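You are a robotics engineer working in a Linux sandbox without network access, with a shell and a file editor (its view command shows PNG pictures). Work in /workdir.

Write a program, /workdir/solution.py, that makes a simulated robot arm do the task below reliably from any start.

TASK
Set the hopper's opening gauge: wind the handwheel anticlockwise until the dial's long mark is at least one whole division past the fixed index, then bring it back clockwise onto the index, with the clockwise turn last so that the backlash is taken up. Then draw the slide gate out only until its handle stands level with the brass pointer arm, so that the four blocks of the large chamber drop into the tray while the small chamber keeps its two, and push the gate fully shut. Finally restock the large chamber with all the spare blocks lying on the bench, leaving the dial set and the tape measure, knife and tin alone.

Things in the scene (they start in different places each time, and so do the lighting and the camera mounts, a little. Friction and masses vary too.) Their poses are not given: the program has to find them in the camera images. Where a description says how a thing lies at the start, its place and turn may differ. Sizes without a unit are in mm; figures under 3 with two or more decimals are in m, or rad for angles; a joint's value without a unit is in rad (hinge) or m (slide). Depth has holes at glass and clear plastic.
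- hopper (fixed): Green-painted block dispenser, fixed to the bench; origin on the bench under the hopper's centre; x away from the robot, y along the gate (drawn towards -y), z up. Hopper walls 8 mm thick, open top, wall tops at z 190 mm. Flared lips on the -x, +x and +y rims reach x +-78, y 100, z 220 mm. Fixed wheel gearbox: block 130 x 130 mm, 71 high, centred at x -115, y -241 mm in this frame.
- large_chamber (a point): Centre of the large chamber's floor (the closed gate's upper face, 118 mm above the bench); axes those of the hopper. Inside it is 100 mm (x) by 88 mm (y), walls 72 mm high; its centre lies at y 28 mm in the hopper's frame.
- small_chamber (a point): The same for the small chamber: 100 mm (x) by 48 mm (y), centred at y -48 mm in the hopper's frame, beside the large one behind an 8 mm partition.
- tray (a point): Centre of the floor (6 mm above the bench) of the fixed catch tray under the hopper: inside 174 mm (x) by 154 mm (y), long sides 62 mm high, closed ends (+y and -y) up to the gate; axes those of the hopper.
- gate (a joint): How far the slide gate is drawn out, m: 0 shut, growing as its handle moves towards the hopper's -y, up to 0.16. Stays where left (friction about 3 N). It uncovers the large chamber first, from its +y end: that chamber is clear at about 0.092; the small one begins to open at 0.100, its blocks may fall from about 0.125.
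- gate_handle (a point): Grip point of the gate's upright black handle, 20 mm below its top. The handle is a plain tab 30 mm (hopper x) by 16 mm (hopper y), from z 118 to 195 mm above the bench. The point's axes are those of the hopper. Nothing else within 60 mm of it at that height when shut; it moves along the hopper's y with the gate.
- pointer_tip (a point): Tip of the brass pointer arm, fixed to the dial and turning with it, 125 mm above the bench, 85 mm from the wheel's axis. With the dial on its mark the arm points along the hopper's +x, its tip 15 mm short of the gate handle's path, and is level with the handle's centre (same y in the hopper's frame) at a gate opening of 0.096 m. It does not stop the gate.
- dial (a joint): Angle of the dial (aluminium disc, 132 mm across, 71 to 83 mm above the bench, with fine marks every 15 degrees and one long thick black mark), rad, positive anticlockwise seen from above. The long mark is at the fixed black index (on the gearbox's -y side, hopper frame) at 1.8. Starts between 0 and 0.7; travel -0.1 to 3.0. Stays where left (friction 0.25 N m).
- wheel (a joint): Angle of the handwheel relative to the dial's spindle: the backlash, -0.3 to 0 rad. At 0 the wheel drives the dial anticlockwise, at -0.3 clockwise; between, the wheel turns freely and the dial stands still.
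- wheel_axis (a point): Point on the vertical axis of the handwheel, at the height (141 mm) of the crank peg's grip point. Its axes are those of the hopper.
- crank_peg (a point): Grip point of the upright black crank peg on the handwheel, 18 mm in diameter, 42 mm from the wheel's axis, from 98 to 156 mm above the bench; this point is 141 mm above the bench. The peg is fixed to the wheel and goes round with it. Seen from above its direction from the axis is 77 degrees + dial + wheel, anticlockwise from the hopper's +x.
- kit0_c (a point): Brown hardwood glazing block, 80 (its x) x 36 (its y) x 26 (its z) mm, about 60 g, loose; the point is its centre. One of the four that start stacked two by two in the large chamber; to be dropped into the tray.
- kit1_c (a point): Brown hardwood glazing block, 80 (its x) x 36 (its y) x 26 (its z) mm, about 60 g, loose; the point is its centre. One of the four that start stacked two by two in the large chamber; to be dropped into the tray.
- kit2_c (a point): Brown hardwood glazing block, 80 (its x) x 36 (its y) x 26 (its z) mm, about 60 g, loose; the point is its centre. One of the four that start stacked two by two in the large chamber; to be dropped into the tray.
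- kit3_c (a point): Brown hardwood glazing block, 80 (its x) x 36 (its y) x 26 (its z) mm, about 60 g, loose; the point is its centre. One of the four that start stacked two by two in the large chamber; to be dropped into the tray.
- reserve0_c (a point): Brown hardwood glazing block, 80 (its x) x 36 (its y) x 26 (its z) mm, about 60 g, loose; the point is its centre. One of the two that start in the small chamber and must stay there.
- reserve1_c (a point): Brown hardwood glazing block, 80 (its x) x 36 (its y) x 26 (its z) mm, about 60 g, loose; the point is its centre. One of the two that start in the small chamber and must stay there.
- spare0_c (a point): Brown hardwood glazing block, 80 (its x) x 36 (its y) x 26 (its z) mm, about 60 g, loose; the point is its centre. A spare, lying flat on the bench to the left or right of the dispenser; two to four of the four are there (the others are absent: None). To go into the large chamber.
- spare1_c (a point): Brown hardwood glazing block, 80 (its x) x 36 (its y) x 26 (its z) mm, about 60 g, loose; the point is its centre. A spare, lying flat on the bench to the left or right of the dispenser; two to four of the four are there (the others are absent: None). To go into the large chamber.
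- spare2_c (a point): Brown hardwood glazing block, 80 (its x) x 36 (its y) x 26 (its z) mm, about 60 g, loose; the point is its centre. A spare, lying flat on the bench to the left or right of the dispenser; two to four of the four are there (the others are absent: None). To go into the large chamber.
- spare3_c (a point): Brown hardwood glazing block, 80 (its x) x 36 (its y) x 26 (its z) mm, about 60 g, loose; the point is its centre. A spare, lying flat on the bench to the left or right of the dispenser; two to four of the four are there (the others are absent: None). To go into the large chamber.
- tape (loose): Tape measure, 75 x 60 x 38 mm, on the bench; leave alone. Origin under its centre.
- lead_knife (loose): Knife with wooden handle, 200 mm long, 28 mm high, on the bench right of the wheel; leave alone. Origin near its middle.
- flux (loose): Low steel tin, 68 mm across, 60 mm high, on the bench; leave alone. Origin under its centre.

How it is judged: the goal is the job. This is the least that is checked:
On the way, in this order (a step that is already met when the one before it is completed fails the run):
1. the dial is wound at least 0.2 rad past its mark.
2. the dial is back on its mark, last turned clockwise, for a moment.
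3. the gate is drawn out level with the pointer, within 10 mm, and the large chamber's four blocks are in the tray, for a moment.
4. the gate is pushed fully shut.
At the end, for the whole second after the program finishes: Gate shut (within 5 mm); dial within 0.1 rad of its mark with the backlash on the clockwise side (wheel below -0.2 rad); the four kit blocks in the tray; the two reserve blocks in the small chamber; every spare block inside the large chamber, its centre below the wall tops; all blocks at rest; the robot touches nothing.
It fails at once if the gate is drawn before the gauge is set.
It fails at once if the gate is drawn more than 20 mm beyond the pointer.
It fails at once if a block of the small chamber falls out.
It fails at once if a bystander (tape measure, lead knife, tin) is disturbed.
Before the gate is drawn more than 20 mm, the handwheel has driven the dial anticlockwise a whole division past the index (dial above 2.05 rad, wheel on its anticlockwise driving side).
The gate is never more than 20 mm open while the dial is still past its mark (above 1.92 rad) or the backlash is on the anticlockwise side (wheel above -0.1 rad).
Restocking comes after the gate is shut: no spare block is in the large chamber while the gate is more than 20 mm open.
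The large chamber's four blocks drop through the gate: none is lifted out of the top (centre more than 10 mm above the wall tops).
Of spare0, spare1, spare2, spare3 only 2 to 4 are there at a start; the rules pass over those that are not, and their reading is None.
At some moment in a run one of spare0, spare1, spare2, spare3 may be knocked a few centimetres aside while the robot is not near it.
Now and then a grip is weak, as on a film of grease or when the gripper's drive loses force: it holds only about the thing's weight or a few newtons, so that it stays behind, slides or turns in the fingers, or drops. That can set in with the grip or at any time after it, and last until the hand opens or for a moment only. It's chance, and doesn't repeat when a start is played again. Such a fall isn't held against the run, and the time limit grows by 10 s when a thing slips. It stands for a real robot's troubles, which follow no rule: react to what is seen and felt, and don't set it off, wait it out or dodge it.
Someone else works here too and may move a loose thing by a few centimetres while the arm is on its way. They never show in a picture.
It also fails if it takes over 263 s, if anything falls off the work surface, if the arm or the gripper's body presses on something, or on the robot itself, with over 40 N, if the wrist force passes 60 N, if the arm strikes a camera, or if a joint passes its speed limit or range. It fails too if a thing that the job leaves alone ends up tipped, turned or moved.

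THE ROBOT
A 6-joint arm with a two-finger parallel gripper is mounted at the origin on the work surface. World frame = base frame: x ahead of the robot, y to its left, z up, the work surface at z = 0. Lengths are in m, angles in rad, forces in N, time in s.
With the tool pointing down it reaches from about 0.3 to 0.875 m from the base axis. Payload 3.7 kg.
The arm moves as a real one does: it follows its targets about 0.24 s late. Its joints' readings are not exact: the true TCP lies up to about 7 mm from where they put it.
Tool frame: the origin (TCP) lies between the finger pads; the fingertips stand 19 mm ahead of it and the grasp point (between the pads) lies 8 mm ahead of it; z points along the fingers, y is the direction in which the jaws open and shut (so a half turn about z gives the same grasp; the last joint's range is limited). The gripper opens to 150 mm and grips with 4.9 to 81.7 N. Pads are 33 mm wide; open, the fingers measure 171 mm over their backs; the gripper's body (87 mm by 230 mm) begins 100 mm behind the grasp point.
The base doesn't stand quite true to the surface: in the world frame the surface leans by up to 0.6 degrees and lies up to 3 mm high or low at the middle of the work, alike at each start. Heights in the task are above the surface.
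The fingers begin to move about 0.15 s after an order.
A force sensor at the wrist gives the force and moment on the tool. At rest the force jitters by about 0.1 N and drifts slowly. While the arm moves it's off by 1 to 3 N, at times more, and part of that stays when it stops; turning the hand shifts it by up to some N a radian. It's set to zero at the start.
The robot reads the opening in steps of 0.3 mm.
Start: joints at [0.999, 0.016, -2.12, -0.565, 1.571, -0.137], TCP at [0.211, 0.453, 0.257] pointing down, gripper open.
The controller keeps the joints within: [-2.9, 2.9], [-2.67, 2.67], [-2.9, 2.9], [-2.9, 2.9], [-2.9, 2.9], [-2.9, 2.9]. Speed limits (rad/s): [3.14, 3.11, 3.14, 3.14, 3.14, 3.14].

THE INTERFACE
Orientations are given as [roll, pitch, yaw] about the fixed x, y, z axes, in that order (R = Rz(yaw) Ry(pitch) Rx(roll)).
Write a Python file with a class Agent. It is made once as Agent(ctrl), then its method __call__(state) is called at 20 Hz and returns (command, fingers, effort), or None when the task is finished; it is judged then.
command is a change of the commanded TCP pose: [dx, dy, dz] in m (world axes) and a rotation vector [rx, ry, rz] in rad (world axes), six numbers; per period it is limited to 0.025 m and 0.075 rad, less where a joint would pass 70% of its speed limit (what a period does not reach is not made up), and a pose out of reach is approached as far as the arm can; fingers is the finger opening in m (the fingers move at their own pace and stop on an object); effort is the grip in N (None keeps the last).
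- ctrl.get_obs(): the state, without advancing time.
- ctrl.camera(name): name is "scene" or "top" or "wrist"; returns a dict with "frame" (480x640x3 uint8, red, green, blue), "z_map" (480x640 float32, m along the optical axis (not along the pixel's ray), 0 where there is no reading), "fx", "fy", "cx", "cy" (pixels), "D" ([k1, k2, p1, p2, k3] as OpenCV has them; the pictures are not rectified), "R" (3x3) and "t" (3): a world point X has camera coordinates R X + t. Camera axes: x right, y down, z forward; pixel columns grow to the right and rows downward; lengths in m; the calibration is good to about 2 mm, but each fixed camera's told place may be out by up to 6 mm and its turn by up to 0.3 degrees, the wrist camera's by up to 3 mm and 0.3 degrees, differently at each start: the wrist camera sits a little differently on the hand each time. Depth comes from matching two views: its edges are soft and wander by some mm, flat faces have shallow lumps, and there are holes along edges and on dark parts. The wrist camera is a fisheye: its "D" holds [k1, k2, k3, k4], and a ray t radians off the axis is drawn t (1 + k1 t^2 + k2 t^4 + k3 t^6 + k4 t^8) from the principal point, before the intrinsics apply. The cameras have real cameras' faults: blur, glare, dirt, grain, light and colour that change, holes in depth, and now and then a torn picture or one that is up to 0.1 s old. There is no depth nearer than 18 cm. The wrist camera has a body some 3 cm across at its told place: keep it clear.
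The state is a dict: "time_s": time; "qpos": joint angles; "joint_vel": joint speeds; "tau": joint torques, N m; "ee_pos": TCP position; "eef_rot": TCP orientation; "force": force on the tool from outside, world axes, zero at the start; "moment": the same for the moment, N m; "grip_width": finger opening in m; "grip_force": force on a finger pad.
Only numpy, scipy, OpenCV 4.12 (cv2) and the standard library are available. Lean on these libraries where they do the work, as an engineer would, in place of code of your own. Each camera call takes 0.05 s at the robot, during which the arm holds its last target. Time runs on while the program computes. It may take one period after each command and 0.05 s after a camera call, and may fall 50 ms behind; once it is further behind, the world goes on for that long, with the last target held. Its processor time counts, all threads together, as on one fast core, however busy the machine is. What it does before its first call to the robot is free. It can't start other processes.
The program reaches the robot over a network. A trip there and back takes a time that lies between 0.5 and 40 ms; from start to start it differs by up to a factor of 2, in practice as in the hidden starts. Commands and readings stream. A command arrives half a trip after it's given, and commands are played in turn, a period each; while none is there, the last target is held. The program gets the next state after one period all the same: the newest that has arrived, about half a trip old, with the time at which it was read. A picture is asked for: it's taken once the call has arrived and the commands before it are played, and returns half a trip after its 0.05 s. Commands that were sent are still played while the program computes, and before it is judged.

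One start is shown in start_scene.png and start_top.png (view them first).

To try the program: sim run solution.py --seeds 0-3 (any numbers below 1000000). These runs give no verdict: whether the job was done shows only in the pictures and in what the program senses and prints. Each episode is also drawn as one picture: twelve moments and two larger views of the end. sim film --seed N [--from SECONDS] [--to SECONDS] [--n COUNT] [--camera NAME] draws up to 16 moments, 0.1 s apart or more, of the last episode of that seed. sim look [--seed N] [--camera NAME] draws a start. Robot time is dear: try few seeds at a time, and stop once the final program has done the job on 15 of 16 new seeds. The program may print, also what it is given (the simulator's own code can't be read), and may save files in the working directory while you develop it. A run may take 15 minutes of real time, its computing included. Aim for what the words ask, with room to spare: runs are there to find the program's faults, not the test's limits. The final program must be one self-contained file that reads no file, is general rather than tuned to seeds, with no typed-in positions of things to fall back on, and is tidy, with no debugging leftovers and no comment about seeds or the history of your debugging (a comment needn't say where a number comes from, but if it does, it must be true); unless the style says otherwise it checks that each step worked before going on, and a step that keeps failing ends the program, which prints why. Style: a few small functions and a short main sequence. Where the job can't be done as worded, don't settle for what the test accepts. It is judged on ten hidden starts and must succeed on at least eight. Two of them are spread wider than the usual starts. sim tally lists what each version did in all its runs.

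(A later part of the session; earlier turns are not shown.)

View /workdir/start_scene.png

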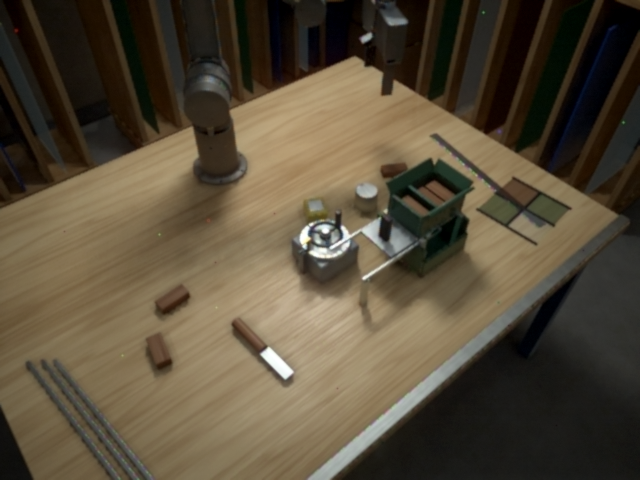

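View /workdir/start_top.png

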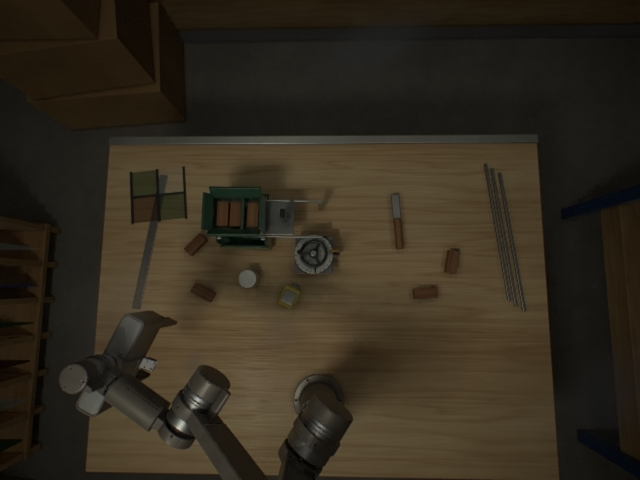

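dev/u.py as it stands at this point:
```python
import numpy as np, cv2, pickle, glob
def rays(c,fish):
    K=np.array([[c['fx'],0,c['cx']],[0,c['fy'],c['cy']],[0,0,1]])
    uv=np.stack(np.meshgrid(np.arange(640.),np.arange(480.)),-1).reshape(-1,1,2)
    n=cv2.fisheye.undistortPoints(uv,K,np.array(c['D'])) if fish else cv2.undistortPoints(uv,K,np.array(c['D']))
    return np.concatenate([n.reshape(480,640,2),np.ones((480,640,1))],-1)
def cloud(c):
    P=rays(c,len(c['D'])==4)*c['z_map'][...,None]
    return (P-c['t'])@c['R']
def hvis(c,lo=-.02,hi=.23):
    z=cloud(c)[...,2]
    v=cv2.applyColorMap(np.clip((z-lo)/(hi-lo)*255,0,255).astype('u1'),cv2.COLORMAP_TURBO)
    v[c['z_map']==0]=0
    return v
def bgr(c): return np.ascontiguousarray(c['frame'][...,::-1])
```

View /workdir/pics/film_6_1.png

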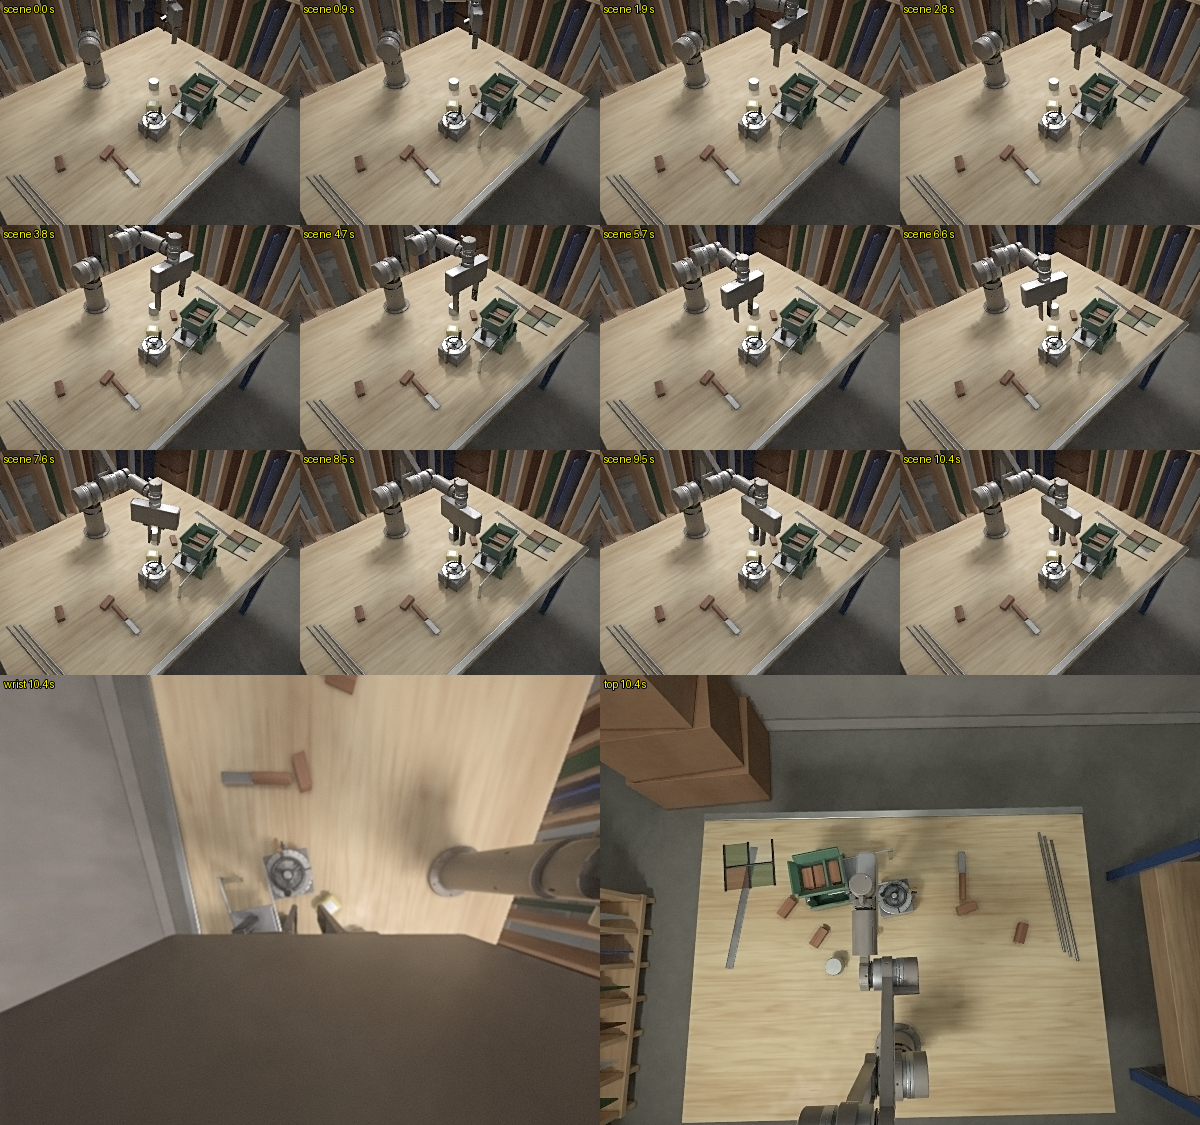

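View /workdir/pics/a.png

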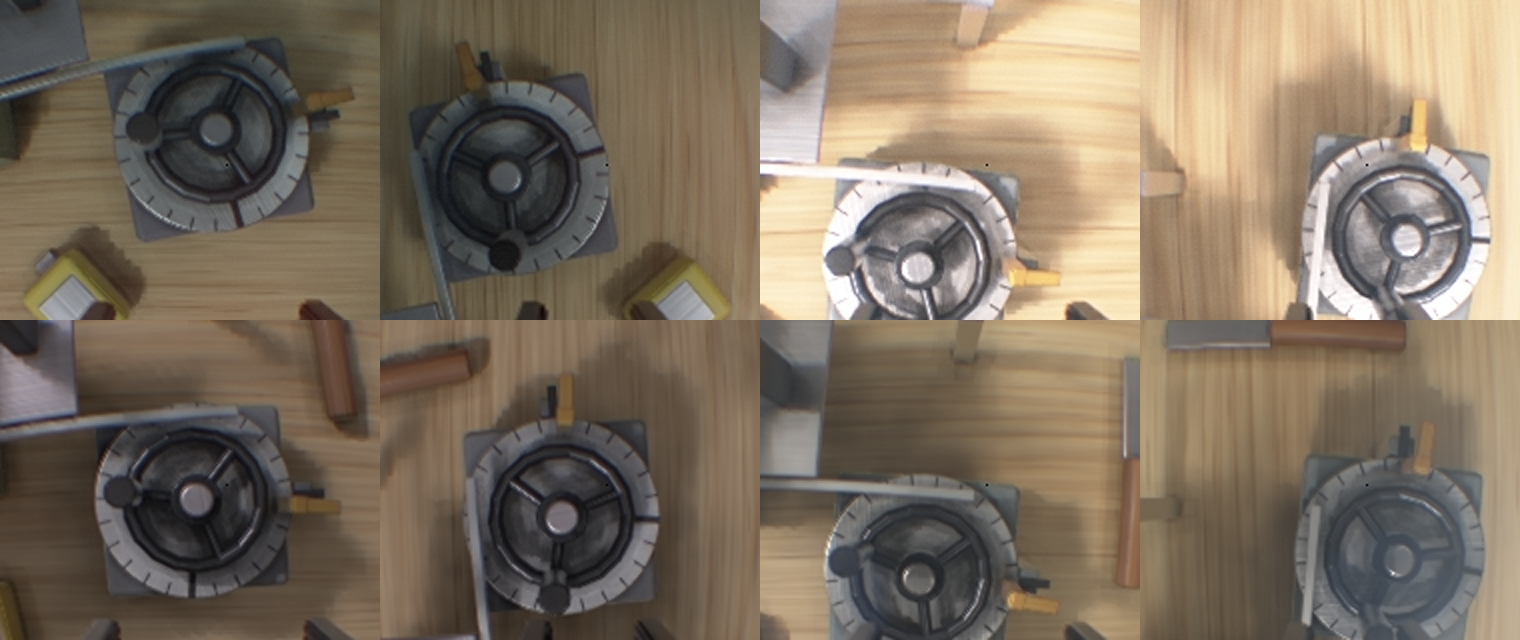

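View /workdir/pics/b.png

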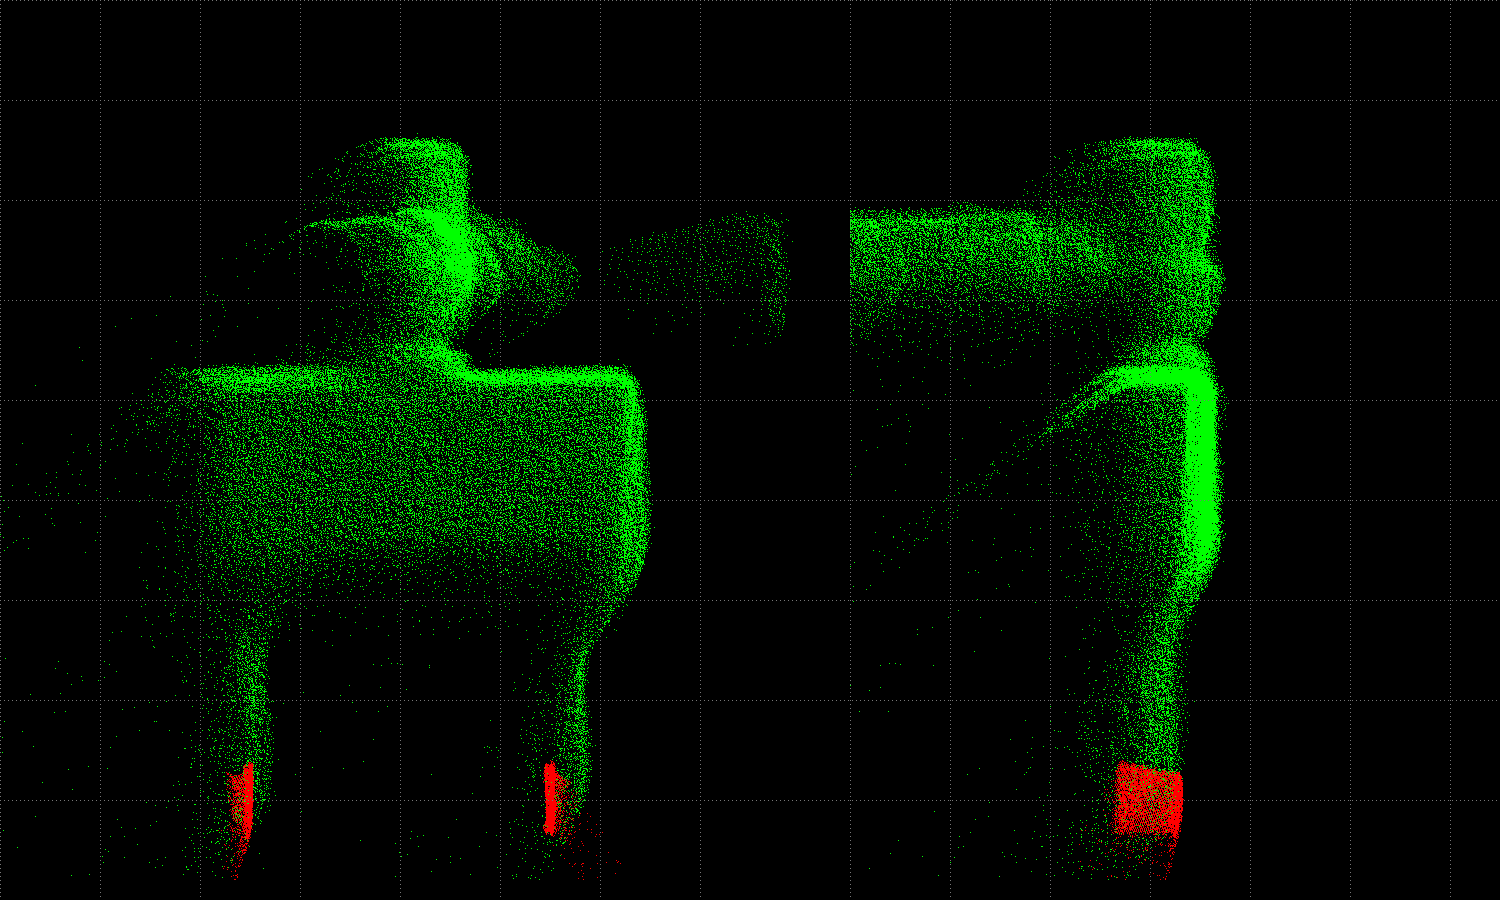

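```bash
cd /workdir; cat > dev/p.py <<'E'
from u import *
from scipy.optimize import least_squares
from scipy.spatial.transform import Rotation as Rot
from scipy.spatial import cKDTree
from scipy import ndimage
def pts(c):
    m=c['z_map']>0
    P=cloud(c)[m]; C=c['frame'][m]
    k=(P[:,0]>.15)&(P[:,0]<.85)&(abs(P[:,1])<.75)&(P[:,2]>-.03)&(P[:,2]<.245)
    return P[k],C[k]
def bench(P):
    Q=P[abs(P[:,2])<.02][::7]; A=np.c_[Q[:,:2],np.ones(len(Q))]; k=np.ones(len(Q),bool)
    for t in(.008,.004,.003):
        a=np.linalg.lstsq(A[k],Q[k,2],rcond=None)[0]; k=abs(A@a-Q[:,2])<t
    return a
def face(o,u,v,s=.002):
    o,u,v=(np.array(a)/1000. for a in(o,u,v))
    a,b=np.meshgrid(*(np.linspace(0,1,int(np.linalg.norm(w)/s)+2) for w in(u,v)))
    return o+a.reshape(-1,1)*u+b.reshape(-1,1)*v
def box(x0,x1,y0,y1,z0,z1):
    X,Y,Z=(x1-x0,0,0),(0,y1-y0,0),(0,0,z1-z0)
    return np.vstack([face((x0,y0,z1),X,Y),face((x0,y0,z0),X,Z),face((x0,y1,z0),X,Z),face((x0,y0,z0),Y,Z),face((x1,y0,z0),Y,Z)])
M=np.vstack([box(-58,-50,-80,80,118,190),box(50,58,-80,80,118,190),box(-58,58,72,80,118,190),box(-58,58,-80,-72,118,190),box(-58,58,-24,-16,118,190),
 face((-50,-80,190),(0,160,0),(-28,0,30)),face((50,-80,190),(0,160,0),(28,0,30)),face((-58,72,190),(116,0,0),(0,28,30)),box(-180,-50,-306,-176,0,71),box(-15,15,-153,-137,118,195)])
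tree=cKDTree(M)
def toH(P,q): return (P-[q[0],q[1],0])@Rot.from_euler('z',q[2]).as_matrix()
def level(P):
    a=bench(P); R=Rot.from_rotvec([a[1],-a[0],0]).as_matrix(); return (P-[0,0,a[2]])@R,a
def fit(P,q,s):
    H=toH(P,q); Q=P[(tree.query(H,distance_upper_bound=.03)[0]<.03)&(P[:,2]>.03)]; Q=Q[::len(Q)//4000+1]
    r=least_squares(lambda q:tree.query(toH(Q,q))[0],q,loss='cauchy',f_scale=s,x_scale=[1,1,6],diff_step=None)
    return r.x,r.cost/len(Q)
E
cat > dev/v3.py <<'E'
from p import *
A=[];AC=[]
for f in sorted(glob.glob('data/c1*')):
    d=pickle.load(open(f,'rb'))
    P,a=level(pts(d['top'])[0]); h=np.median(P[(P[:,2]>.16)&(P[:,0]>.4)],0)
    q=min((fit(P,[h[0],h[1],y],.004) for y in(-.2,0,.2)),key=lambda r:r[1])[0]; print('top',q.round(4),a.round(4))
    for w in d['w']:
        P,C=pts(w[0]); P,a=level(P); q2,c=fit(P,q,.002); print('   ',q2.round(4),a.round(4),(a@[.55,0,1]).round(4),c)
        A.append(toH(P,q2)); AC.append(C)
    P,C=pts(d['scene']); P,a=level(P); q2,c=fit(P,q,.003); print('scn',q2.round(4),a.round(4))
P=np.vstack(A)*1000
np.save('data/H.npy',P)
def plot(Q,i,j,r,s):
    im=np.zeros((int((r[3]-r[2])*s),int((r[1]-r[0])*s)),'f4')
    u=((Q[:,i]-r[0])*s).astype(int); v=((r[3]-Q[:,j])*s).astype(int); k=(u>=0)&(v>=0)&(u<im.shape[1])&(v<im.shape[0])
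    np.add.at(im,(v[k],u[k]),1); im=cv2.cvtColor(np.clip(np.sqrt(im)*120,0,255).astype('u1'),cv2.COLOR_GRAY2BGR)
    for x in range(-400,400,20):
        if r[0]<x<r[1]: im[::3,int((x-r[0])*s)]=(0,0,255) if x%100==0 else (0,90,0)
        if r[2]<x<r[3]: im[int((r[3]-x)*s),::3]=(0,0,255) if x%100==0 else (0,90,0)
    return im
cv2.imwrite('pics/a.png',np.vstack([plot(P[abs(P[:,0])<12],1,2,(-350,130,-10,240),3),plot(P[abs(P[:,0]+115)<5],1,2,(-350,130,-10,170),3)]))
cv2.imwrite('pics/b.png',np.vstack([plot(P[abs(P[:,1]-20)<30],0,2,(-200,130,-10,240),3),plot(P[P[:,2]>20],0,1,(-200,130,-350,130),3)]))
E
python3 dev/v3.py
```

View /workdir/pics/a.png

View /workdir/pics/b.png

```text
top [0.6255 0.2673 0.1901] [ 0.0029  0.0049 -0.0049]
    [0.6257 0.2675 0.187 ] [-0.0018  0.0042 -0.0033] -0.0043 4.116727694119228e-06
    [0.6251 0.2672 0.1895] [-0.0013  0.005  -0.0031] -0.0038 4.509793408820164e-06
    [0.6247 0.2687 0.198 ] [-0.0004  0.0056 -0.003 ] -0.0032 4.438547467840459e-06
    [0.6292 0.2683 0.1967] [ 0.0018  0.0054 -0.0044] -0.0034 6.252970202579832e-06
scn [0.6361 0.2586 0.1727] [ 0.0046  0.0031 -0.0025]
top [ 0.6296  0.2083 -0.0733] [ 0.0043  0.0016 -0.0011]
    [ 0.6202  0.2191 -0.1049] [-0.0013  0.0075 -0.0028] -0.0035 4.039978455851237e-06
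    [ 0.6197  0.2187 -0.1052] [-0.0011  0.0082 -0.0019] -0.0025 4.277196206860848e-06
    [ 0.6208  0.2195 -0.1049] [ 0.0001  0.0088 -0.0018] -0.0017 4.298521594709883e-06
    [ 0.6592  0.202  -0.2162] [ 0.0051  0.0054 -0.0049] -0.0021 6.752186186184583e-06
scn [ 0.6234  0.2132 -0.1562] [ 0.0003  0.0037 -0.0005]
top [0.513  0.0602 0.0327] [ 0.0045 -0.0032 -0.0053]
    [0.5087 0.0748 0.0759] [-0.0008  0.0067 -0.0039] -0.0043 4.248760067040554e-06
    [0.5088 0.0702 0.0675] [ 0.0005  0.0075 -0.0034] -0.0031 4.547984009558977e-06
    [0.5104 0.0694 0.0699] [ 0.0024  0.0077 -0.0031] -0.0018 4.517654393526703e-06
    [5.27e-01 6.20e-02 5.00e-04] [ 0.0054  0.0063 -0.005 ] -0.0021 6.189462570626692e-06
scn [0.5174 0.0608 0.0515] [ 0.0052 -0.0014 -0.0002]
top [ 0.6593  0.1062 -0.0884] [0.0079 0.0004 0.002 ]
    [ 0.6495  0.1112 -0.0832] [-0.0001  0.0019 -0.0054] -0.0054 4.119463820299458e-06
    [ 0.6485  0.1063 -0.0836] [ 0.0011  0.0027 -0.0057] -0.0051 4.236635201834105e-06
    [ 0.6507  0.1061 -0.0858] [ 0.0023  0.003  -0.0057] -0.0044 4.264599970081585e-06
    [ 0.6859  0.0967 -0.1991] [-0.0003  0.0048 -0.0045] -0.0047 6.806562415972676e-06
scn [ 0.6553  0.1085 -0.1037] [0.0039 0.0055 0.0014]
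```

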